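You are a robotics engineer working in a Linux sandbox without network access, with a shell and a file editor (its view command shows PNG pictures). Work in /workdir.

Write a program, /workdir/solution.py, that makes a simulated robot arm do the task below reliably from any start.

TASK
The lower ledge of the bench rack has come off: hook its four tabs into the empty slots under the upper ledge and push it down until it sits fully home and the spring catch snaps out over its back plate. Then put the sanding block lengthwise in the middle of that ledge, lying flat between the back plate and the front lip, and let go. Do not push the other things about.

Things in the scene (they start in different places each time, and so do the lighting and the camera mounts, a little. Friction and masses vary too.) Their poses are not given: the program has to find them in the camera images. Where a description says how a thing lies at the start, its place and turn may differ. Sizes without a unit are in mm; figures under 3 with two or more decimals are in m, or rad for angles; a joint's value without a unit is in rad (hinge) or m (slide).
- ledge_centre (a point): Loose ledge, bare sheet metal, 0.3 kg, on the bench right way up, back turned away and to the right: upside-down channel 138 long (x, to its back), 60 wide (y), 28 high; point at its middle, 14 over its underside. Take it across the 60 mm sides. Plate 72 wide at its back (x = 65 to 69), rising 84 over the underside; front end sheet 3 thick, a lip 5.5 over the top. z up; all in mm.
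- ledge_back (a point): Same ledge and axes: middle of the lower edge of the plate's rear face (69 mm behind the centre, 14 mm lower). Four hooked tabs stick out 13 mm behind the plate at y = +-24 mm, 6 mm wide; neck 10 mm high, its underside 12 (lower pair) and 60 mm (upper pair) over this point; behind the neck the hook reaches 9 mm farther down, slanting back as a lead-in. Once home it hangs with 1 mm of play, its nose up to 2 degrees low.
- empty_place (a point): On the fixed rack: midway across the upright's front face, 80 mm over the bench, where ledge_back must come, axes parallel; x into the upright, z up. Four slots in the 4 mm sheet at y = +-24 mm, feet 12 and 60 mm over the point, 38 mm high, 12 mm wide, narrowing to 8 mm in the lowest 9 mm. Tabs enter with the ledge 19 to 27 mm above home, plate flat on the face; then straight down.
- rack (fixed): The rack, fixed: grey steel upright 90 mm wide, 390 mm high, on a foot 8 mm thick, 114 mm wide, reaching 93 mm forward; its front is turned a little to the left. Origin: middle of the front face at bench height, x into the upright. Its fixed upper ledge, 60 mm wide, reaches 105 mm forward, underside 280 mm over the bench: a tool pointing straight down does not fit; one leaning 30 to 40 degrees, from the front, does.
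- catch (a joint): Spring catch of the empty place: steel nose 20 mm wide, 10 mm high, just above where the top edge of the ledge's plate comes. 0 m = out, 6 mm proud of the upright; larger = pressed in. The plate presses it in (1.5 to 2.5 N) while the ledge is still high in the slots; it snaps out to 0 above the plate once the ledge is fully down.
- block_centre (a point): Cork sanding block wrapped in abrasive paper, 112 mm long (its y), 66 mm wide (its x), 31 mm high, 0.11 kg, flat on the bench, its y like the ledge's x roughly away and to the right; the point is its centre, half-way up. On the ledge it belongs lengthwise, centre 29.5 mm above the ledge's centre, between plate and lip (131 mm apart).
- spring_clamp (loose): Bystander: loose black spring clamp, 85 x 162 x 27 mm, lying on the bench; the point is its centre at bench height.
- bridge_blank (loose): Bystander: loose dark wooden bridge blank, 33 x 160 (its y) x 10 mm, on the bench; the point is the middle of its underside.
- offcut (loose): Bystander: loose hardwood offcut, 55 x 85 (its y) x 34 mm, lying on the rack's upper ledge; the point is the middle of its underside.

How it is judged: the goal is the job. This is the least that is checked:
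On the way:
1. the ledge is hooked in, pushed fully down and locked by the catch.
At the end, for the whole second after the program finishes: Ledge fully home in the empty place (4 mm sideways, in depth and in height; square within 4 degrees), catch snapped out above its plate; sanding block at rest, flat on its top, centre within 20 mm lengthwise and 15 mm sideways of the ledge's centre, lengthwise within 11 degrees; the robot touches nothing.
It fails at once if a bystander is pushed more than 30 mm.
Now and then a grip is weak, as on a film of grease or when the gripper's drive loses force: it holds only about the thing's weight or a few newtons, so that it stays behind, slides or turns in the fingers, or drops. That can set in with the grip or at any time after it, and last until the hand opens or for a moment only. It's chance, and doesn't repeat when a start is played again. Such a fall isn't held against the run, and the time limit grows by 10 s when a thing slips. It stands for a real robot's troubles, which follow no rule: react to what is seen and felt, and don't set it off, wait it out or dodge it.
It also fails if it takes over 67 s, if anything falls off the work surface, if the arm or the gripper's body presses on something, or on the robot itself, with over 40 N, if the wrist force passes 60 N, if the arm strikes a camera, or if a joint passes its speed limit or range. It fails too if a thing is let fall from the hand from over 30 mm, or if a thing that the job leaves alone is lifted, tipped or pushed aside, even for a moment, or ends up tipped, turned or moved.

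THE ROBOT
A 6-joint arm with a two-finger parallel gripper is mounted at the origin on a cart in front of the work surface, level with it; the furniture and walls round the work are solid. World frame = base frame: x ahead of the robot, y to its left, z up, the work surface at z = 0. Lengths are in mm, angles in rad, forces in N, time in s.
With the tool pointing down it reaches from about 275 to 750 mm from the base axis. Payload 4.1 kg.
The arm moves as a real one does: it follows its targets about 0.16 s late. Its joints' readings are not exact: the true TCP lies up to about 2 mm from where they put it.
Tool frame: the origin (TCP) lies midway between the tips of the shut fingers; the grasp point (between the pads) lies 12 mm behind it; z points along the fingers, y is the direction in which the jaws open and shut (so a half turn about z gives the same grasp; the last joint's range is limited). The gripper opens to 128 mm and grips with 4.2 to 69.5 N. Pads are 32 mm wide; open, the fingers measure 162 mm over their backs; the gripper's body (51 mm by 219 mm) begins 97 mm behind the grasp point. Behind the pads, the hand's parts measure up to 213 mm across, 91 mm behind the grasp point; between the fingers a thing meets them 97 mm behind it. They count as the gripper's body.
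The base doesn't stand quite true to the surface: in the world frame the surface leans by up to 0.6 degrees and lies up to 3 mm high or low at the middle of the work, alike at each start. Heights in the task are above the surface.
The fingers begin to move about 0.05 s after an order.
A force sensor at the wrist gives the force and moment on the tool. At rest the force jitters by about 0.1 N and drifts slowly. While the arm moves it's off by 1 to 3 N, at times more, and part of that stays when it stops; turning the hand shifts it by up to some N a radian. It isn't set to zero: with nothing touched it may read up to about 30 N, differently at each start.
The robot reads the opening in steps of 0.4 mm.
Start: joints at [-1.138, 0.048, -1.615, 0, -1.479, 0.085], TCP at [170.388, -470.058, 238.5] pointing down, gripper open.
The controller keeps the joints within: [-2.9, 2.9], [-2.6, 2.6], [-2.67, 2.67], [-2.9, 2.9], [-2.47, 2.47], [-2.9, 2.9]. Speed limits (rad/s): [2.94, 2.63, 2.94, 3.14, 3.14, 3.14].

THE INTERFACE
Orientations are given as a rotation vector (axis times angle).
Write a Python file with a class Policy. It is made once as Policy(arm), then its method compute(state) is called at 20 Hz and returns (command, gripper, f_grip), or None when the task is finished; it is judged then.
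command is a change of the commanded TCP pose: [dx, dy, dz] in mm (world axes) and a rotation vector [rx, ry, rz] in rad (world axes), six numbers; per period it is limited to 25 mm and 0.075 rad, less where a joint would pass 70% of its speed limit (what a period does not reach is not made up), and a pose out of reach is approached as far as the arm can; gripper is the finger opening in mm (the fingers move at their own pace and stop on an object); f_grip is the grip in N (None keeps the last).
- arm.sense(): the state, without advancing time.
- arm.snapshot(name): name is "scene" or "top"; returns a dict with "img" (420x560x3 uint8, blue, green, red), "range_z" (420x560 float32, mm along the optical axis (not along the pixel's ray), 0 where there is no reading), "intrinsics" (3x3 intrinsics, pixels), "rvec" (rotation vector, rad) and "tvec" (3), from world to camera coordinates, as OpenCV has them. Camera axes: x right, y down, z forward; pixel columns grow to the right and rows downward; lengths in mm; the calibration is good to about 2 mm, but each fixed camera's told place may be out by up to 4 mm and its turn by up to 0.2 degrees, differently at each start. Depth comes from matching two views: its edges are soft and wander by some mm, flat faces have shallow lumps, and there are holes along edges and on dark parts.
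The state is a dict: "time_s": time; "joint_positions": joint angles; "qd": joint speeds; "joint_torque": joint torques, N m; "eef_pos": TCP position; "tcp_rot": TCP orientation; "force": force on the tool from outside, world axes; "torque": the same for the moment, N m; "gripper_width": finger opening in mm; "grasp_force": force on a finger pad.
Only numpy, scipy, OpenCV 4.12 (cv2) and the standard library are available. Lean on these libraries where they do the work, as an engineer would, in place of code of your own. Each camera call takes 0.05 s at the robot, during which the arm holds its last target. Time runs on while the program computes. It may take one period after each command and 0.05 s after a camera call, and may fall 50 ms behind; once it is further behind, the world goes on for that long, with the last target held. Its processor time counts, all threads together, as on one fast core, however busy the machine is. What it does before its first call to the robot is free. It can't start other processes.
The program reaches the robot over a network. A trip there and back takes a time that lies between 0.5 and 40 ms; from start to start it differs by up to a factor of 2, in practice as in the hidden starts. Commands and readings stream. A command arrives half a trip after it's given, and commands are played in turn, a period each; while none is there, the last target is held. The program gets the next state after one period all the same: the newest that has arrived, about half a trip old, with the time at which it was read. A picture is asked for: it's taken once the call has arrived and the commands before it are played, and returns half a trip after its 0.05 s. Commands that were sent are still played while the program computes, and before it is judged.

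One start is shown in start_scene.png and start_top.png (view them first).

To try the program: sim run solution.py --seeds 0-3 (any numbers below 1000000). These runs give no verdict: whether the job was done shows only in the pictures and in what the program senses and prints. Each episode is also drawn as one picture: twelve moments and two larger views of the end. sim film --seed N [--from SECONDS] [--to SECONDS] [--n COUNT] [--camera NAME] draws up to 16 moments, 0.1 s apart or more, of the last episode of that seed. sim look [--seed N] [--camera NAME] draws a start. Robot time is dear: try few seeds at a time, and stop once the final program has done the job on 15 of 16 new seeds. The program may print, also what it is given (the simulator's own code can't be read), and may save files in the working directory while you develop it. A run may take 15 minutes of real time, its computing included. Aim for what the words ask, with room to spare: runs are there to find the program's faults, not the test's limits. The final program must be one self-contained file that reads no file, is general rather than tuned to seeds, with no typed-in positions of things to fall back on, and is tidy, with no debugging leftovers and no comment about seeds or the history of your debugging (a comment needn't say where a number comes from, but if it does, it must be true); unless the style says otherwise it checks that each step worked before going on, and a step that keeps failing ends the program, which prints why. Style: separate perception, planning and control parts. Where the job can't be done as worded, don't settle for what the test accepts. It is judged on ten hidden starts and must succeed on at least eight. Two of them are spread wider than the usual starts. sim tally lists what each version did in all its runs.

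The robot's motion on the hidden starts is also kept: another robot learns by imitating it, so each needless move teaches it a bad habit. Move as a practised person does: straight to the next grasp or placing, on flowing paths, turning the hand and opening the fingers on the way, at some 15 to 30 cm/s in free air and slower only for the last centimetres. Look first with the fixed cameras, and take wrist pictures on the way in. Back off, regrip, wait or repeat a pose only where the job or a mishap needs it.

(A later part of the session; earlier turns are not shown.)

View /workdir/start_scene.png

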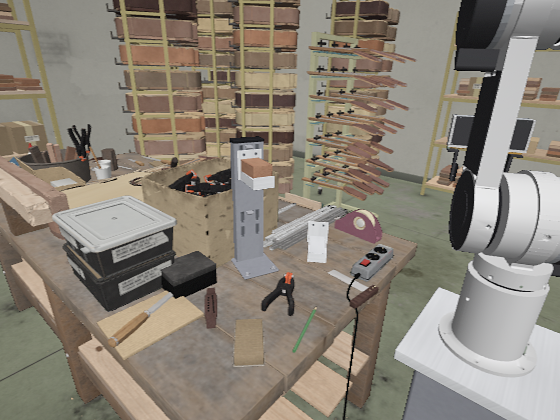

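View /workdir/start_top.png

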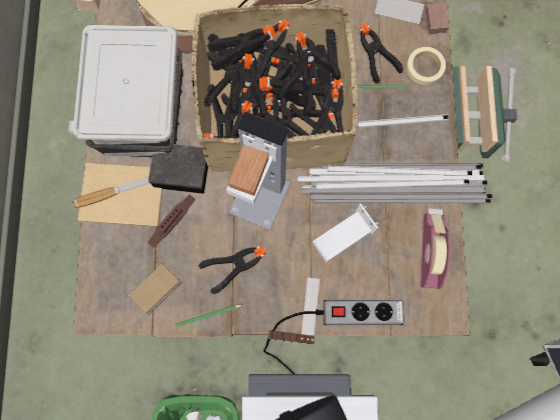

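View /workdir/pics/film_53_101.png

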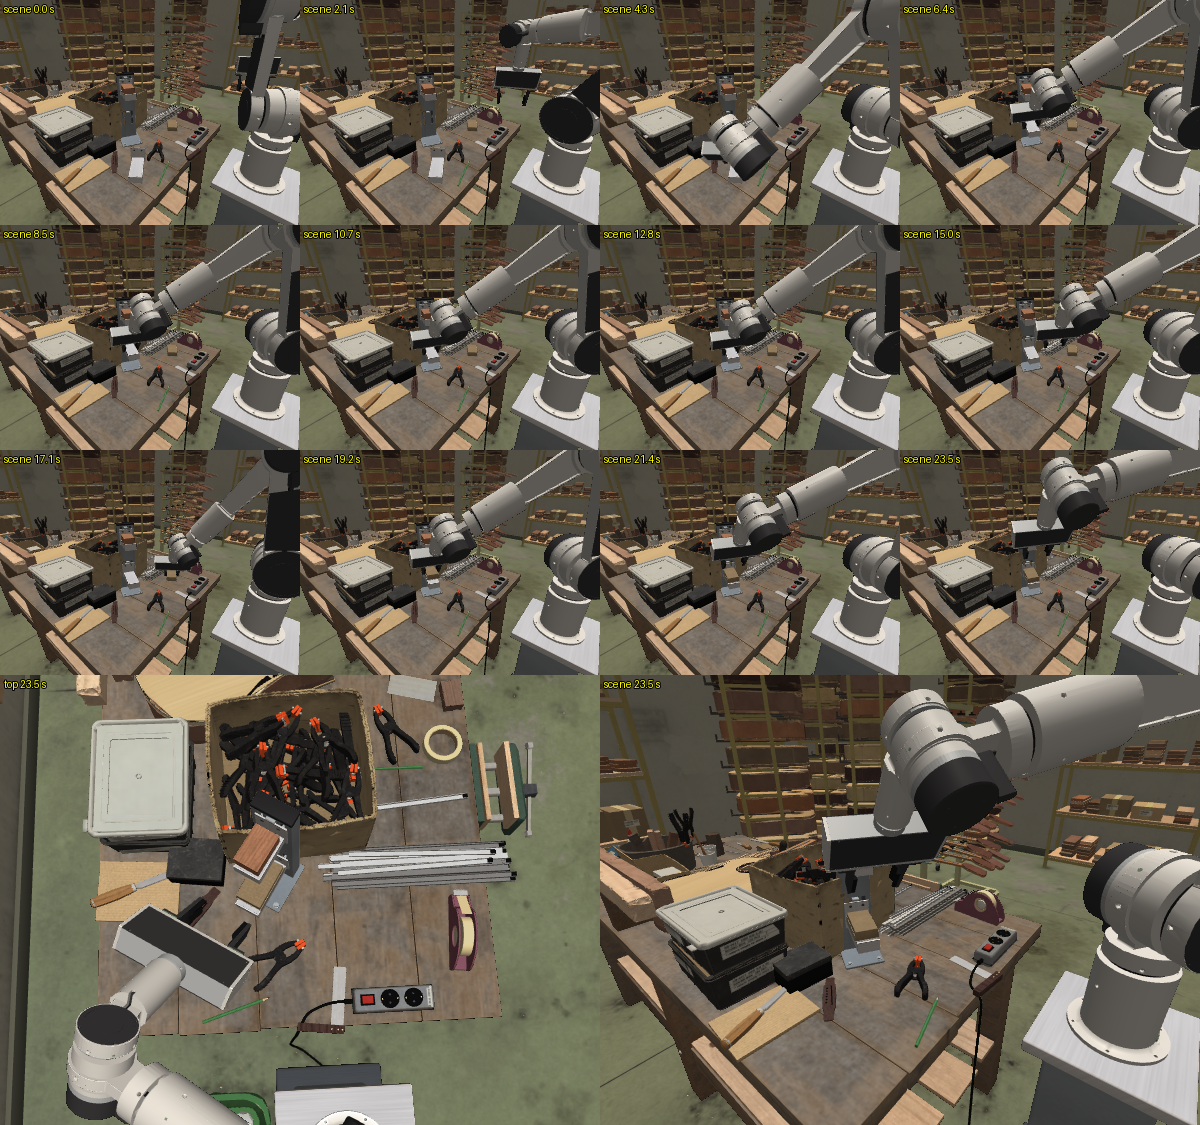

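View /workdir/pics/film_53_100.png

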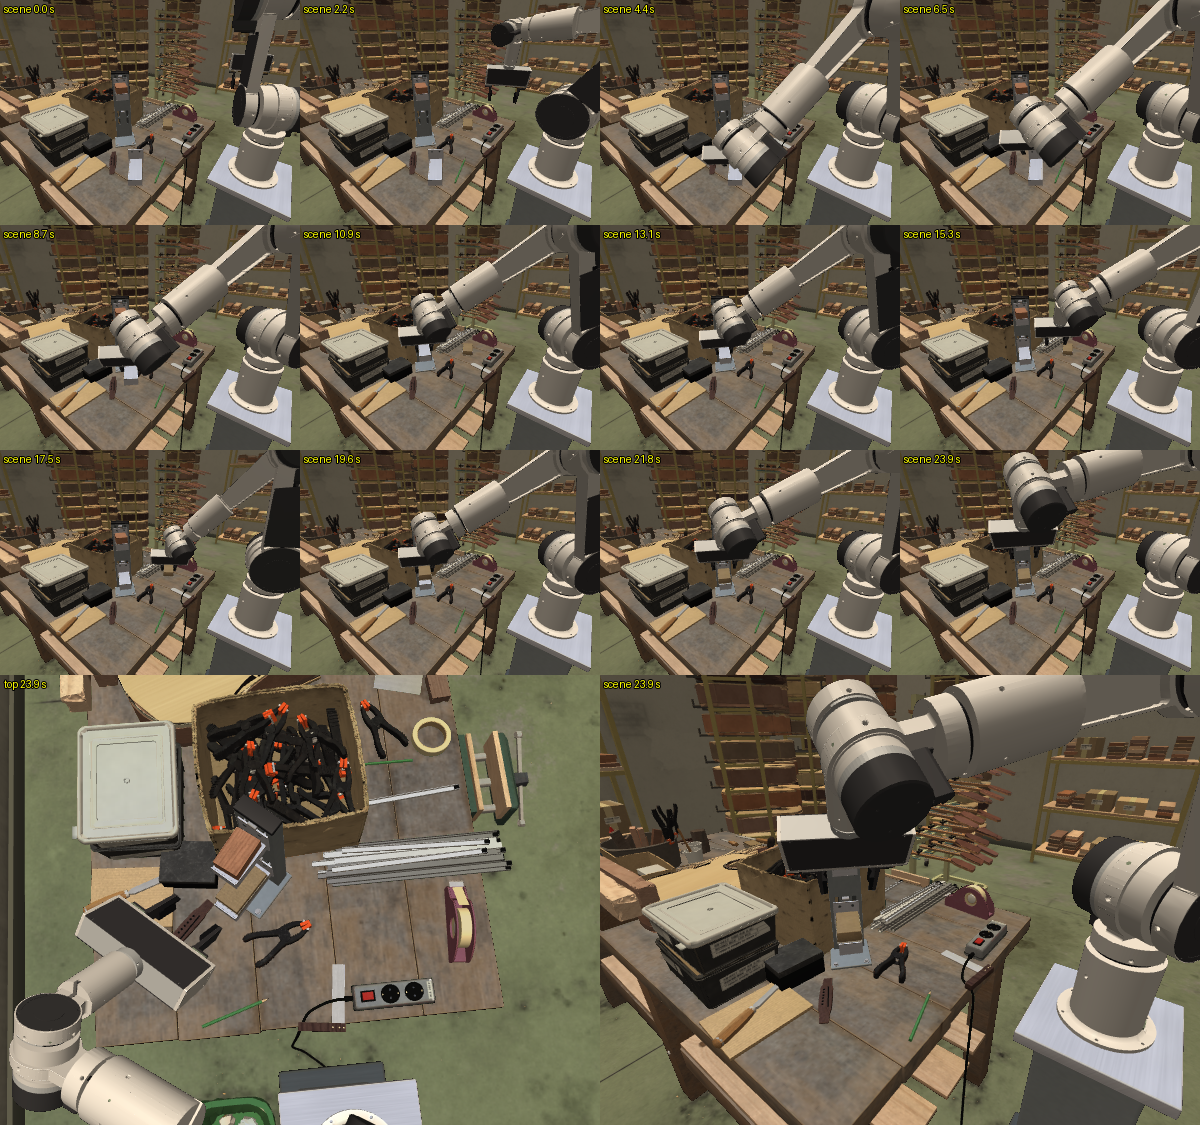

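```bash
cd /workdir && sim run dev.py --seeds 101; ls -t logs | head -1; cat an.py | head -40
```

```text
seed 101: ran (29.92 s, 0.65 s of it while the program computed)
  peaks (forces smoothed over 0.04 s; joint_speed as a share of its limit): {'wrist_N': 28.59, 'joint_speed': 0.36}
  printed:
    {'ledge': (array([174, 456]), array([181, 479])), 'block': (array([ 50, 377]), array([ 93, 407])), 'rack': (array([164, 352]), array([192, 355]))}
    locate ledge [ 64 256] [ 65 262] [2.71  3.892 1.485] [-0.001 -0.007 -0.001]
    hold ledge [3.4 3.7 0.8]
    enter True [-3.5 -0.5 22.8]
    locate ledge [ 64 243] [ 66 251] [-1.088  0.242  0.832] [-0.002 -0.02   0.   ]
    hold ledge [-1.4  0.1 -0.6]
    down True [-3.6 -0.3  2.1] [ 2.1 -7.6 15.7]
    locate ledge [ 63 237] [ 65 246] [1.038 0.493 1.853] [-0.001 -0.023 -0.001]
    hold ledge [ 1.   0.4 -0.2]
    down True [-2.  -1.3  1.4] [-6.6 -6.  14. ]
    onrack ledge [ 71 253] [ 71 265] [-1.5 -1.2  3.2] [-0.  -0.8 -0.1]
    12.5 s: the ledge is not in its place
    down True [-2.9 -4.3  1.9] [-13.6 -16.7  14.7]
    onrack ledge [ 69 234] [ 70 243] [-0.7 -1.5  2.2] [-0.  -0.8 -0. ]
    15.1 s: the ledge is not in its place
    down True [-2.1 -4.5  0.9] [-14.9 -17.   14.5]
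    onrack ledge [ 69 237] [ 69 243] [-0.7 -1.6  2.7] [-0.1 -1.1 -0.1]
    17.5 s: the ledge is not in its place
    down True [-2.1 -4.6  0.8] [-15.4 -18.1  16.7]
    onrack ledge [ 67 237] [ 67 245] [-0.9 -1.6  2. ] [-0.1 -0.6 -0. ]
    20.2 s: the ledge is in its place, within 2.0 mm and 0.6 degrees
    locate block [ 37 227] [ 44 240] [-0.006  4.263 -0.25 ] [-0.001  0.024 -0.   ]
    hold block [0.8 4.7 0.2]
    lay [0.3 0.5 2.7]
    onrack block [ 67 312] [ 79 325] [-1.5 -1.   0.7] [-2.4 -3.1  1.4]
    28.6 s: the block is in its place, within 1.5 mm and 3.1 degrees
    catch 187.46666 188.53334
    log e125 [array([487., 258.]), array([ 542., -138.])]
seed 101 drawn, picture: /workdir/pics/film_54_101.png
1 run
e125.pkl
import pickle,sys
exec(open('core.py').read())
np.set_printoptions(precision=1,suppress=True,linewidth=200)
def L(n):return pickle.load(open('logs/%s.pkl'%n,'rb'))
def trace(n,a,b,step=1):
    D=L(n);home=D['rack']@HOME;f0=None
    for st,c,h,held in D['log'][::step]:
        if a<=st['time_s']<=b:
            if f0 is None:f0=st['force'];m0=st['torque']
            h=np.eye(4) if h is None else h
            T=pose(st['eef_pos'],st['tcp_rot']);p,r=offset(home,T@inv(h))
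            print('%.2f'%st['time_s'],offset(home,c@inv(h))[0],p,np.degrees(r),(st['force']-f0)@home[:3,:3],(st['torque']-m0)@home[:3,:3]*10,'%.1f %.0f'%(st['gripper_width'],st['grasp_force']),held)
def views(D,i):return [View(D['shots'][2*i+k][2],D['C'][k]) for k in(0,1)]
def crops(n,centre=(-60,0,100),half=50,sc=4):
    D=L(n);o=[]
    for i in range(len(D['shots'])//2):
        col=[]
        for v in views(D,i):
            c=v.project(apply(D['rack'],[centre]))[0][0].round()
            im=cv2.resize(cv2.getRectSubPix(v.image,(2*half+1,)*2,tuple(c)).astype(np.uint8),(404,404),interpolation=cv2.INTER_CUBIC)
            cv2.putText(im,'%.1f'%D['shots'][2*i][3]['time_s'],(5,20),0,.7,(0,255,255),2);col.append(im)
        o.append(np.vstack(col))
    cv2.imwrite('pics/a.png',np.hstack(o[:6]))
if __name__=='__main__':trace(sys.argv[1],float(sys.argv[2]),float(sys.argv[3]),int(sys.argv[4]) if len(sys.argv)>4 else 1)
def descent(n):
    D=L(n);home=D['rack']@HOME@FELT_OFFSET;o=[];z=None;marks=[18,12,8,5,2,0]
    for st,c,h,held in D['log']:
        if held!='ledge':continue
        p=offset(home,pose(st['eef_pos'],st['tcp_rot'])@inv(h))[0]
        if p[0]<-9 :z=st
        if marks and z is not None and p[0]>-5 and abs(p[1])<5 and p[2]<marks[0]:
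            marks.pop(0);f=(st['force']-z['force'])@home[:3,:3];m=(st['torque']-z['torque'])@home[:3,:3]
            o.append('y%.1f F%.0f,%.0f,%.0f L%.2f Y%.0f|'%(p[1],*f,(m[1]+.172*f[2])/-f[0],1000*(m[2]-.172*f[1])/-f[0]))
    print(n,*o)
```

```bash
cd /workdir && python3 an.py e125 8.5 20.3 2; python3 -c "
exec(open('an.py').read().replace(\"if __name__=='__main__'\",'if 0'))
D=L('e125');print(len(D['shots']),[round(s[3]['time_s'],1) for s in D['shots'][::2]])
print(D['rack'][:3,3])
"; cat src/z_log.py; ls logs | wc -l
```

```text
8.53 [-4.5 -0.4 21.8] [-5.  -1.1 20.7] [-0.1  0.3 -0.1] [0. 0. 0.] [0. 0. 0.] 59.6 60 ledge
8.62 [-3.8 -0.4 21.8] [-5.2 -1.1 20.7] [-0.1  0.4  0. ] [-0.3  1.2 -0.3] [1.6 1.3 2.2] 59.6 60 ledge
8.72 [-5.4 -0.4 21.8] [-5.  -1.2 20.8] [-0.1  0.4  0. ] [-3.   0.9 -1.3] [1.3 7.2 2.6] 59.6 60 ledge
8.82 [-5.4 -0.4 19.4] [-4.6 -1.4 20.9] [-0.1  0.4 -0. ] [-4.7 -0.  -1.1] [-0.2  9.4  1.3] 59.6 60 ledge
8.93 [-5.4 -0.4 17. ] [-4.7 -1.4 20.8] [-0.1  0.4 -0.1] [-2.3  0.3  0.6] [0.5 2.8 1.3] 59.6 60 ledge
9.03 [-5.4 -0.4 14.6] [-4.7 -1.2 20.2] [-0.   0.4 -0.1] [-2.4 -0.4  1.9] [-0.6  1.2 -0.4] 59.6 60 ledge
9.12 [-5.4 -0.4 12.2] [-4.8 -1.1 18.2] [ 0.   0.4 -0.1] [-1.5  0.3  1.2] [0.5 0.  0.8] 59.6 60 ledge
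9.22 [-5.4 -0.4  9.9] [-5.  -0.9 15.6] [-0.   0.4 -0.1] [-0.5  0.6  0.6] [ 1.3 -0.8  1.6] 59.6 60 ledge
9.32 [-5.4 -0.4  8.3] [-5.1 -0.8 13.1] [-0.   0.4 -0.1] [-0.3  1.1  0. ] [ 1.8 -1.3  2. ] 59.6 60 ledge
9.43 [-5.4 -0.4  7.1] [-5.2 -0.6 10.8] [-0.   0.4 -0. ] [0.5 1.  0.1] [ 2.  -2.   2.3] 59.6 60 ledge
9.53 [-5.4 -0.4  6.2] [-5.3 -0.6  9. ] [-0.   0.4 -0. ] [1.  0.7 0.6] [ 1.4 -2.9  1.3] 59.6 60 ledge
9.62 [-5.4 -0.4  5.4] [-5.3 -0.6  7.6] [-0.   0.4 -0. ] [1.3 0.1 0.7] [ 1.2 -3.3  0.9] 59.6 60 ledge
9.72 [-5.4 -0.4  4.7] [-5.2 -0.6  6.8] [-0.   0.4 -0. ] [1.9 0.5 1.3] [ 0.9 -5.1  0.4] 59.6 60 ledge
9.82 [-5.4 -0.4  3.9] [-5.1 -0.6  6.2] [-0.   0.4 -0. ] [ 1.9 -0.4  2.4] [ 0.3 -7.5 -0.7] 59.6 60 ledge
9.93 [-5.4 -0.4  3.1] [-5.  -0.6  5.6] [ 0.   0.3 -0. ] [ 3.1 -0.8  3.4] [ -0.1 -11.   -1.8] 59.6 60 ledge
10.03 [-5.4 -0.4  2.3] [-4.8 -0.6  4.9] [ 0.   0.3 -0. ] [ 4.5 -1.1  4.3] [ -0.3 -15.6  -2.7] 59.6 60 ledge
10.12 [-5.4 -0.4  1.6] [-4.7 -0.6  4.2] [ 0.   0.3 -0. ] [ 6.  -1.6  5.4] [ -0.4 -21.   -3.9] 59.6 60 ledge
10.22 [-5.4 -0.4  0.8] [-4.5 -0.5  3.7] [ 0.   0.3 -0. ] [ 8.  -1.6  6.9] [ -0.6 -26.5  -4.8] 59.6 60 ledge
10.32 [-5.4 -0.4  0.1] [-4.4 -0.6  3.1] [ 0.   0.3 -0. ] [ 8.2 -2.   8.1] [ -1.  -28.9  -5.2] 59.6 60 ledge
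10.43 [-5.4 -0.4 -0.6] [-4.2 -0.6  2.6] [ 0.   0.3 -0.1] [ 8.5 -2.5  9.2] [ -1.3 -31.2  -5.8] 59.6 60 ledge
10.53 [-5.4 -0.4 -1.4] [-4.1 -0.6  2.1] [ 0.   0.2 -0.1] [ 8.7 -2.9 10.2] [ -1.8 -33.6  -6.4] 59.6 60 ledge
10.62 [-5.4 -0.4 -2.1] [-3.9 -0.6  1.6] [-0.   0.2 -0.1] [ 8.6 -3.2 11. ] [ -2.4 -36.   -6.9] 59.6 60 ledge
10.72 [-5.4 -0.4  1.3] [-3.7 -0.7  1.1] [-0.   0.2 -0.1] [ 8.8 -3.8 12.6] [ -3.  -38.4  -7.7] 59.6 60 ledge
10.96 [-3.7 -0.8  1.5] [-2.8 -0.4  1.1] [-0.1  0.1 -0. ] [12.4 -1.7  6.6] [ -0.3 -34.3  -5.3] 59.6 60 ledge
11.06 [-3.1 -1.6  1.8] [-2.9 -0.5  1.4] [-0.1  0.2  0. ] [14.6  0.8  1.3] [  2.5 -29.4  -1.3] 59.6 60 ledge
11.16 [-2.4 -1.6  1.8] [-2.9 -0.5  1.4] [-0.1  0.2  0. ] [9.7 1.9 0.6] [  4.4 -19.7   1.9] 59.6 60 ledge
11.26 [-1.7 -1.6  1.8] [-2.8 -0.8  1.5] [-0.   0.3  0.1] [5.3 2.  1.1] [  4.9 -13.6   3.3] 59.6 60 ledge
11.36 [-1.  -1.6  1.8] [-2.7 -1.2  1.5] [-0.   0.4  0.1] [1.6 1.5 1.3] [ 3.7 -7.6  3. ] 59.6 60 ledge
11.46 [-2.9 -1.6  1.8] [-2.5 -1.7  1.2] [-0.   0.4  0. ] [-2.   1.1  1.7] [ 2.6 -0.8  2.9] 59.6 60 ledge
11.56 [-2.9 -1.6  1.1] [-2.3 -1.9  1.1] [-0.   0.5  0. ] [-4.5  0.4  2.3] [2.2 2.  2.7] 59.6 60 ledge
11.66 [-2.9 -1.6  0.3] [-2.5 -1.8  1.1] [ 0.   0.5 -0. ] [ 0.4 -0.5  3.4] [ 0.9 -8.3 -0.4] 59.6 60 ledge
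11.76 [-2.9 -1.6 -0.4] [-2.5 -1.8  1.1] [ 0.   0.4 -0. ] [1.4 0.4 3.6] [  2.7 -10.4   1.4] 59.6 60 ledge
11.86 [-2.9 -1.6 -1.2] [-2.5 -1.8  1.1] [ 0.1  0.4 -0.1] [1.  0.5 4.1] [  2.8 -10.7   1.5] 59.6 60 ledge
11.96 [-2.9 -1.6 -1.9] [-2.4 -1.8  0.8] [ 0.   0.3 -0.1] [ 0.2 -0.6  7.9] [  1.9 -16.1  -0.6] 59.6 60 ledge
12.06 [-2.9 -1.6 -2.6] [-2.2 -1.8  0.5] [ 0.   0.3 -0.1] [-1.1 -1.7 11.7] [  0.6 -20.6  -2.6] 59.6 60 ledge
12.16 [-2.9 -1.6  0.6] [-2.  -1.7  0.2] [ 0.   0.3 -0.1] [-1.5 -2.8 13.5] [ -1.1 -23.5  -4.1] 59.6 60 None
12.26 [-2.9 -1.6  0.6] [-2.1 -1.4 -0.2] [-0.   0.3  0. ] [5.  2.5 2.7] [  4.7 -10.9   5.5] 62.2 0 None
12.36 [-2.6 -1.4  0.6] [-2.6 -1.3 -0.3] [0.  0.4 0.1] [5.5 3.5 2.9] [  5.1 -11.3   5.9] 76.2 0 None
12.60 [-0.4  0.5  0.3] [-2.8 -1.5  0.7] [-0.   0.4  0. ] [5.2 3.6 3.1] [  5.1 -11.6   5.9] 79.9 0 None
12.70 [ 1.8  2.3 -0.1] [-1.9 -0.6  2. ] [ 0.2  0.1 -0.1] [4.6 3.  3.6] [  4.9 -11.7   5.8] 79.9 0 None
12.80 [ 2.1  2.6 -0.1] [0.7 1.6 4. ] [ 0.3 -1.1 -0.1] [5.4 4.  3.3] [  5.3 -11.9   6.2] 83.2 0 None
12.90 [ 2.1  2.6 -0.1] [1.3 2.  1.3] [-0.  -1.9 -0.1] [4.4 3.4 2.5] [  5.4 -11.    6.2] 84.0 0 None
13.00 [ 2.1  2.6 -0.1] [ 1.   1.3 -1.7] [-0.3 -2.2 -0.1] [4.6 3.1 2.4] [  5.4 -10.4   6. ] 81.4 0 None
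13.10 [ 2.1  2.6 -0.1] [ 1.5  0.8 -1.5] [-0.3 -2.3 -0.2] [-10.5 -15.6   6. ] [-27.8   8.7 -26.3] 64.4 9 None
13.20 [-1.1 -1.4  3.4] [-1.5 -5.6  2. ] [-0.4 -2.  -0.4] [-0.1 -7.5  2.9] [-14.8  -0.9 -12.3] 59.6 60 ledge
13.30 [-1.2 -1.3  3.4] [-1.6 -5.6  2. ] [-0.4 -2.  -0.3] [ 0.8 -7.2  2.5] [-14.   -2.2 -12.4] 59.6 60 ledge
13.40 [-1.4 -1.1  3.3] [-1.7 -5.6  1.9] [-0.4 -1.8 -0.3] [ 0.9 -7.5  4.7] [-13.6  -6.3 -13. ] 59.6 60 ledge
13.50 [-1.5 -0.9  3.2] [-1.9 -5.5  1.8] [-0.4 -1.5 -0.3] [ -1.9 -10.3   5. ] [-17.   -3.2 -17.1] 59.6 60 ledge
13.60 [-1.7 -0.8  3.1] [-2.  -5.4  1.7] [-0.4 -1.1 -0.3] [ -3.8 -10.5   5.6] [-17.7  -2.8 -18.2] 59.6 60 ledge
13.70 [-1.8 -0.6  3.1] [-2.3 -5.3  1.6] [-0.4 -0.8 -0.3] [ -5.6 -10.9   6.3] [-18.1  -2.5 -18.8] 59.6 60 ledge
13.80 [-2.  -0.5  3. ] [-2.5 -5.2  1.5] [-0.4 -0.4 -0.3] [ -6.8 -11.5   6.6] [-18.5  -2.5 -19.7] 59.6 60 ledge
13.90 [-1.7 -0.4  3. ] [-2.8 -5.1  1.5] [-0.4 -0.1 -0.3] [ -8.1 -12.2   7.7] [-19.1  -2.3 -20.4] 59.6 60 ledge
14.00 [-1.  -0.4  3. ] [-3.  -5.   1.4] [-0.4  0.2 -0.4] [ -9.9 -12.5   7. ] [-20.4   1.6 -21.1] 59.6 60 ledge
14.10 [-3.4 -0.4  2.6] [-3.  -4.9  1.3] [-0.3  0.4 -0.4] [-14.4 -12.7   6.8] [-20.9   9.4 -20.7] 59.6 60 ledge
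14.20 [-3.4 -0.4  1.9] [-3.  -4.9  1.3] [-0.3  0.5 -0.4] [-11.1 -12.2   6.6] [-20.2   3.9 -20.6] 59.6 60 ledge
14.30 [-3.4 -0.4  1.1] [-3.3 -4.8  1.4] [-0.3  0.5 -0.4] [ -3.7 -10.4   7.1] [-18.   -8.5 -17.3] 59.6 60 ledge
14.40 [-3.4 -0.4  0.4] [-3.3 -4.8  1.4] [-0.3  0.4 -0.4] [-4.2 -9.4  6.9] [-17.   -6.4 -15.2] 59.6 60 ledge
14.50 [-3.4 -0.4 -0.4] [-3.3 -4.7  1.4] [-0.3  0.4 -0.4] [ -5.8 -10.5   9. ] [-18.5  -7.9 -16.6] 59.6 60 ledge
14.60 [-3.4 -0.4 -1.1] [-3.1 -4.7  1.1] [-0.3  0.4 -0.4] [ -9.1 -11.5  13.7] [-20.4 -10.8 -18.2] 59.6 60 ledge
14.70 [-3.4 -0.4  1.1] [-2.9 -4.7  0.8] [-0.3  0.3 -0.4] [ -9.2 -13.   16.1] [-22.  -14.1 -19.7] 59.6 60 ledge
14.80 [-3.4 -0.4  1.1] [-2.8 -4.7  0.5] [-0.3  0.3 -0.4] [ -8.3 -12.8  17.5] [-21.8 -17.9 -19.4] 59.6 60 None
14.90 [-3.4 -0.4  1.1] [-3.1 -1.4  0.4] [-0.   0.4 -0.1] [4.9 4.6 3.2] [  5.7 -11.2   6.4] 69.9 0 None
15.13 [-2.3 -0.9  1.6] [-3.2 -0.   1.5] [0.  0.4 0. ] [5.3 3.1 3.4] [  5.2 -11.5   5.9] 79.9 0 None
15.23 [-0.4 -1.8  2.3] [-3.2 -0.   1.7] [ 0.1  0.3 -0. ] [4.8 2.9 2.6] [  5.  -11.1   5.8] 79.9 0 None
15.33 [-0.1 -1.9  2.5] [-0.9  0.3  4.3] [ 0.2 -0.6 -0.1] [5.1 3.7 3.5] [  5.6 -12.    6.1] 83.2 0 None
15.43 [-0.1 -1.9  2.5] [-0.5 -1.3  3.7] [ 0.  -1.5 -0. ] [5.  3.4 2.7] [  5.4 -11.2   6.1] 84.0 0 None
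15.53 [-0.1 -1.9  2.5] [-1.2 -3.2  1.4] [-0.2 -1.8 -0. ] [4.9 3.  2.6] [  5.  -10.5   5.9] 81.4 0 None
15.63 [-0.1 -1.9  2.5] [-0.8 -3.4  1.6] [-0.2 -1.9 -0.1] [-12.8 -15.8   6.7] [-29.2  14.1 -28.5] 64.4 10 None
15.73 [-0.2 -1.7  2. ] [-0.7 -5.7  0.9] [-0.3 -1.9 -0.3] [-3.1 -9.6  5.1] [-18.4  -0.1 -16.1] 59.6 60 ledge
15.83 [-0.4 -1.5  2. ] [-0.7 -5.7  0.9] [-0.4 -1.9 -0.3] [-1.9 -9.7  5.8] [-17.5  -3.6 -16.5] 59.6 60 ledge
15.93 [-0.6 -1.2  2. ] [-0.7 -5.8  0.7] [-0.4 -1.7 -0.3] [ -2.7 -11.   10.1] [-18.2 -11.2 -18.6] 59.6 60 ledge
16.03 [-0.7 -1.   2. ] [-0.9 -5.7  0.6] [-0.4 -1.4 -0.3] [ -5.7 -12.1   9.6] [-20.   -7.3 -20.7] 59.6 60 ledge
16.13 [-0.9 -0.8  2. ] [-1.2 -5.6  0.5] [-0.4 -1.  -0.3] [ -7.  -12.4  10. ] [-20.4  -6.2 -21.6] 59.6 60 ledge
16.23 [-1.1 -0.6  2. ] [-1.4 -5.5  0.4] [-0.4 -0.7 -0.3] [ -7.8 -12.9  10. ] [-20.4  -5.7 -22.1] 59.6 60 ledge
16.33 [-1.2 -0.4  2. ] [-1.7 -5.3  0.3] [-0.4 -0.3 -0.4] [ -8.8 -13.   10.1] [-20.8  -5.5 -22.4] 59.6 60 ledge
16.43 [-0.5 -0.4  2. ] [-1.9 -5.3  0.2] [-0.4  0.  -0.4] [ -9.9 -13.8  10.2] [-21.7  -3.9 -23.3] 59.6 60 ledge
16.53 [-2.5 -0.4  2. ] [-2.1 -5.1  0.1] [-0.4  0.3 -0.4] [-13.9 -14.4   9.8] [-23.7   3.2 -24.4] 59.6 60 ledge
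16.63 [-2.5 -0.4  1.2] [-2.1 -5.1  0. ] [-0.4  0.5 -0.4] [-14.1 -13.4   9. ] [-22.1   5.5 -22.1] 59.6 60 ledge
16.73 [-2.5 -0.4  0.5] [-2.2 -5.1  0.1] [-0.4  0.5 -0.4] [ -7.1 -13.    8.5] [-21.1  -4.9 -21.9] 59.6 60 ledge
16.83 [-2.5 -0.4 -0.3] [-2.4 -5.   0.2] [-0.4  0.4 -0.4] [ -4.6 -11.2   9. ] [-19.4  -8.8 -18.6] 59.6 60 ledge
16.93 [-2.5 -0.4 -1. ] [-2.3 -5.   0.2] [-0.3  0.4 -0.4] [ -5.7 -11.3   9.8] [-20.   -8.4 -18.4] 59.6 60 ledge
17.03 [-2.5 -0.4 -1.7] [-2.2 -5.   0. ] [-0.3  0.4 -0.4] [ -8.4 -12.3  13.7] [-21.5 -10.8 -19.9] 59.6 60 ledge
17.13 [-2.5 -0.4  0.3] [-2.1 -4.9 -0.3] [-0.3  0.3 -0.5] [-10.  -13.7  17.2] [-23.4 -13.4 -21.4] 59.6 60 None
17.23 [-2.5 -0.4  0.3] [-2.1 -3.9 -0.5] [-0.3  0.3 -0.3] [ 7.6 -0.3  4.1] [ -3.4 -17.4   0. ] 62.2 3 None
17.33 [-2.4 -0.5  0.4] [-2.4 -0.6 -0.3] [-0.   0.4 -0. ] [5.1 3.1 3.1] [  5.  -11.5   5.8] 76.2 0 None
17.57 [-1.3 -1.2  1.4] [-2.3 -0.   0.5] [0.  0.4 0. ] [5.2 3.3 3.1] [  5.1 -11.7   5.8] 79.9 0 None
17.68 [-0.3 -1.9  2.4] [-1.7  0.3  1.5] [ 0.2  0.1 -0.1] [5.7 3.7 3.2] [  5.2 -11.5   6. ] 79.9 0 None
17.77 [-0.2 -2.   2.6] [-0.2  0.2  3.5] [ 0.2 -1.  -0.1] [5.7 3.6 3.9] [  5.4 -11.6   6.2] 83.2 0 None
17.88 [-0.2 -2.   2.6] [-0.8 -1.5  2.8] [-0.  -1.8  0. ] [4.8 3.1 2.6] [  5.3 -10.8   6. ] 84.0 0 None
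17.98 [-0.2 -2.   2.6] [-1.3 -2.7  1.7] [-0.1 -2.1  0. ] [4.7 2.8 2.6] [  5.2 -10.5   5.8] 74.0 0 None
18.07 [-0.2 -1.9  2.4] [-0.8 -5.9  1.5] [-0.4 -2.2 -0.4] [-1.7 -6.4  4.9] [-12.   -2.   -9.9] 59.6 60 ledge
18.18 [-0.3 -1.7  2.4] [-0.7 -6.   1.4] [-0.4 -2.3 -0.4] [-4.1 -9.   5.9] [-16.8  -0.7 -14.9] 59.6 60 ledge
18.27 [-0.5 -1.5  2.4] [-0.7 -6.   1.3] [-0.4 -2.2 -0.3] [-2.3 -9.8  9.1] [-16.5 -10.  -16.9] 59.6 60 ledge
18.38 [-0.6 -1.3  2.5] [-0.9 -6.   1.1] [-0.5 -1.9 -0.3] [ -5.3 -11.   10.1] [-17.8  -7.7 -18.8] 59.6 60 ledge
18.48 [-0.8 -1.1  2.5] [-1.1 -5.9  1.1] [-0.4 -1.6 -0.4] [ -7.4 -11.7   9.3] [-18.7  -5.  -20.1] 59.6 60 ledge
18.57 [-0.9 -0.9  2.5] [-1.3 -5.7  1. ] [-0.4 -1.2 -0.4] [ -7.7 -11.9   9.3] [-18.7  -4.3 -20.4] 59.6 60 ledge
18.68 [-1.1 -0.7  2.5] [-1.6 -5.6  0.9] [-0.4 -0.8 -0.4] [ -9.  -11.9   9.5] [-18.7  -3.4 -20.8] 59.6 60 ledge
18.77 [-1.2 -0.5  2.5] [-1.8 -5.5  0.8] [-0.4 -0.5 -0.4] [ -9.6 -12.6   9.4] [-19.2  -3.2 -21.4] 59.6 60 ledge
18.88 [-0.9 -0.4  2.5] [-2.1 -5.4  0.7] [-0.4 -0.1 -0.4] [-10.  -12.9   9.1] [-19.5  -2.8 -21.6] 59.6 60 ledge
18.98 [-0.2 -0.4  2.5] [-2.3 -5.3  0.6] [-0.4  0.2 -0.4] [-12.4 -13.    9.1] [-21.1   1.6 -22.6] 59.6 60 ledge
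19.07 [-2.7 -0.4  2.1] [-2.3 -5.3  0.6] [-0.4  0.4 -0.4] [-16.1 -13.    7.7] [-21.1  10.3 -21.5] 59.6 60 ledge
19.18 [-2.7 -0.4  1.4] [-2.4 -5.3  0.5] [-0.4  0.5 -0.4] [-11.9 -12.8   7.2] [-20.6   3.9 -21.6] 59.6 60 ledge
19.27 [-2.7 -0.4  0.7] [-2.7 -5.1  0.7] [-0.4  0.5 -0.4] [ -4.5 -10.6   7.7] [-17.4  -8.  -17.6] 59.6 60 ledge
19.38 [-2.7 -0.4 -0.1] [-2.7 -5.1  0.7] [-0.4  0.4 -0.4] [-5.2 -9.7  7.6] [-16.8  -6.5 -15.9] 59.6 60 ledge
19.48 [-2.7 -0.4 -0.8] [-2.6 -5.   0.6] [-0.3  0.4 -0.4] [ -6.8 -10.8   9.9] [-18.4  -7.4 -17.1] 59.6 60 ledge
19.57 [-2.7 -0.4 -1.5] [-2.5 -5.   0.4] [-0.3  0.4 -0.5] [-10.  -11.8  14.2] [-20.1 -10.1 -18.7] 59.6 60 ledge
19.68 [-2.7 -0.4 -2.2] [-2.3 -5.   0.1] [-0.3  0.3 -0.5] [ -9.9 -12.6  16.4] [-21.5 -13.1 -19.7] 59.6 60 ledge
19.77 [-2.7 -0.4  0.1] [-2.2 -5.  -0.3] [-0.4  0.3 -0.5] [ -9.1 -13.5  18.5] [-23.4 -17.4 -20.6] 59.6 60 ledge
19.88 [-2.7 -0.4  0.1] [-2.  -5.  -0.6] [-0.4  0.3 -0.4] [ -8.8 -13.6  20.5] [-23.6 -20.  -20.6] 59.6 60 None
19.98 [-2.7 -0.4  0.1] [-2.4 -1.6 -0.7] [-0.1  0.3 -0.1] [5.1 3.5 2.9] [  5.9 -11.4   6.2] 69.9 0 None
20 [0.1, 6.5, 8.3, 10.8, 12.4, 15.0, 17.4, 20.1, 25.7, 28.5]
[680.8 129.3   3.2]

import pickle, os, zlib
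_P = Policy
FAULT = None
class _Arm:
    def __init__(s, arm): s.a = arm; s.shots = []; s.n = 0
    def sense(s): return s.a.sense()
    def snapshot(s, n):
        r = s.a.snapshot(n); s.shots.append((s.n, n, r, s.a.sense())); return r
class Policy(_P):
    def __init__(s, arm):
        s.A = _Arm(arm); super().__init__(s.A); s.log = []; s.flag = {}
    def compute(s, st):
        try: r = super().compute(st)
        except Exception:
            import traceback; traceback.print_exc(); print(traceback.format_exc()); r = None
        s.A.n += 1
        t = s.task
        if t and r is not None and FAULT: r = FAULT(s, st, r)
        if t: s.log.append((st, t.robot.target, t.hold, t.robot.held and t.robot.held.name))
        if r is None:
            name = '%04x' % (zlib.crc32(np.array(s.A.shots[0][2]['tvec']).tobytes()) & 0xffff)
            os.makedirs('logs', exist_ok=True)
            pickle.dump(dict(log=s.log, shots=s.A.shots[:30], rack=t and t.rack, C=t and t.vision.corrections), open('logs/%s.pkl' % name, 'wb'))
            if r is None: print('log', name, t and [np.round(p[:2, 3]) for p in t.vision.start_poses.values()])
        return r
26
```

```bash
cd /workdir && cat t18.py; cat > t20.py <<'E'
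exec(open('an.py').read().replace("if __name__=='__main__'",'if 0'))
import glob,io,contextlib
for f in sorted(glob.glob('logs/*.pkl')):
    n=f[5:9];D=L(n)
    if D['rack'] is None: continue
    home=D['rack']@HOME@FELT_OFFSET
    V=Vision.__new__(Vision);V.rack=D['rack']
    b0=V.catch_brightness(views(D,0)[1]);o=[]
    for i in range(1,len(D['shots'])//2):
        k=D['shots'][2*i][0]
        held=D['log'][min(k,len(D['log']))-1][3]
        if held=='ledge':continue
        v=views(D,i)
        r=fit(v,LEDGE,home@SAG,IN_SLOTS)
        if not r.good and held is None and k<len(D['log'])-3: continue
        r2=fit(v[1:],LEDGE,home@SAG,IN_SLOTS)
        b=V.catch_brightness(v[1])
        p,q=offset(home,r.pose)
        o.append('%s z%.1f/%.1f p%.1f c%s'%((held or '-')[0],p[2],offset(home,r2.pose)[0][2],np.degrees(q[1]),'-' if b is None else '%.2f'%(b/b0)))
    print(n,'x%.0f'%D['rack'][0,3],' | '.join(o[:5]))
E
python3 t20.py
```

```text
from an import *
import glob,os
def boxx(D):
    v=views(D,0)[1];rack=D['rack'];P=v.cloud()[0];Q=apply(inv(rack),P);m=(abs(Q[:,2]-140)<50)&(abs(Q[:,0])<120)
    w=m&(Q[:,1]>55)&(Q[:,1]<90);c=np.polyfit(Q[w,1],Q[w,0],1)
    return rack[:2,3],np.degrees(np.arctan2(rack[1,0],rack[0,0])).round(1),np.polyval(c,27).round(1)
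for f in sorted(glob.glob('logs/????.pkl'),key=os.path.getmtime):print(f,*boxx(L(f[5:9])))
crops('821b')
05ad x667 - z-0.4/-0.5 p-1.2 c- | b z2.5/-0.2 p-2.6 c- | - z27.5/-0.5 p1.0 c-
077c x654 - z-0.5/-1.2 p-1.3 c- | - z2.5/0.7 p-2.8 c- | b z0.2/-0.2 p-1.2 c- | - z9.5/0.9 p4.7 c1.03
13fb x658 - z0.1/-0.9 p-1.6 c- | b z-1.4/-0.7 p-0.5 c- | - z0.1/-0.0 p-0.3 c1.00
3b30 x662 - z0.1/0.5 p-1.4 c- | b z2.1/0.6 p-1.9 c- | - z31.4/1.0 p-1.5 c- | - z31.1/1.0 p-1.2 c- | - z15.3/0.3 p4.8 c1.00
43fa x656 - z1.3/0.9 p-1.6 c- | b z1.9/1.8 p-1.8 c- | - z2.3/2.4 p-2.2 c- | b z1.0/0.6 p-1.3 c- | - z22.9/2.8 p-0.2 c-
4b9b x649 - z0.4/0.0 p-1.0 c- | b z1.4/-0.0 p-1.5 c- | - z5.7/1.0 p0.5 c-
55bf x650 - z-0.2/0.0 p-1.3 c- | b z-0.0/-2.1 p-1.3 c- | - z31.3/-1.5 p-0.9 c- | - z0.3/-0.6 p1.7 c1.00
624b x673 - z4.7/3.4 p-3.0 c- | - z-0.0/-0.9 p-0.9 c- | b z3.1/1.9 p-2.0 c- | - z15.2/-0.4 p1.7 c0.99
6da7 x637 - z1.0/0.5 p-2.0 c- | b z3.5/1.3 p-2.7 c- | - z28.3/-0.5 p-1.3 c-
821b x681 
8ad6 x668 - z0.3/-0.2 p-1.2 c- | b z-1.1/-0.8 p-0.5 c- | - z27.2/0.0 p0.8 c1.01
8e34 x652 - z0.5/-0.3 p-1.3 c- | b z0.7/0.2 p-1.4 c- | - z25.9/1.2 p1.0 c-
9c8d x664 - z1.0/1.8 p-1.0 c- | b z1.4/1.3 p-1.6 c- | - z26.9/1.6 p-0.0 c1.01
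adb2 x644 - z-0.3/-0.7 p-0.8 c- | b z-0.0/0.0 p-1.1 c- | - z18.8/0.3 p5.0 c1.00
af3a x646 - z-0.8/-1.0 p-0.4 c- | b z1.7/1.4 p-1.5 c- | - z16.4/0.4 p2.1 c1.03
afd6 x666 - z0.6/1.4 p-2.0 c- | b z1.4/-0.6 p-2.4 c- | - z27.2/-0.4 p0.9 c-
bad5 x640 - z0.8/1.0 p-1.6 c- | b z2.6/0.8 p-2.1 c- | - z7.8/-0.6 p7.1 c1.03
bb83 x639 - z1.2/1.2 p-1.9 c- | b z0.5/0.8 p-1.4 c- | - z14.7/0.6 p1.7 c1.01
cd8c x629 - z0.1/0.9 p-1.3 c- | b z-0.3/0.6 p-1.1 c- | - z1.3/-0.2 p-0.8 c-
d008 x637 - z0.3/0.7 p-1.4 c- | b z0.8/1.0 p-1.6 c- | - z25.2/-0.0 p2.3 c0.99
e125 x681 - z3.2/3.8 p-2.1 c- | - z2.2/2.3 p-2.0 c- | - z2.7/2.8 p-2.3 c- | - z1.9/1.5 p-1.9 c- | b z4.6/2.8 p-2.9 c-
e5f0 x650 - z-1.1/-1.4 p-0.5 c- | b z-0.9/-0.3 p-0.8 c- | - z30.2/0.9 p-0.4 c- | - z30.5/1.0 p-0.6 c- | - z14.4/0.4 p0.7 c0.99
eeda x664 - z-1.3/-1.3 p-0.1 c- | b z4.3/3.7 p-2.6 c- | - z17.4/1.4 p3.0 c0.99
fe52 x659 - z0.5/0.3 p-1.3 c- | b z1.6/1.8 p-1.5 c- | - z28.2/0.8 p0.5 c0.98
fe9d x664 - z1.2/1.1 p-1.6 c- | b z2.2/1.9 p-1.7 c- | - z17.6/-0.3 p3.9 c1.04
Traceback (most recent call last):
  File "/workdir/t20.py", line 4, in <module>
    n=f[5:9];D=L(n)
               ~^^^
  File "<string>", line 4, in L
FileNotFoundError: [Errno 2] No such file or directory: 'logs/tmp..pkl'
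```

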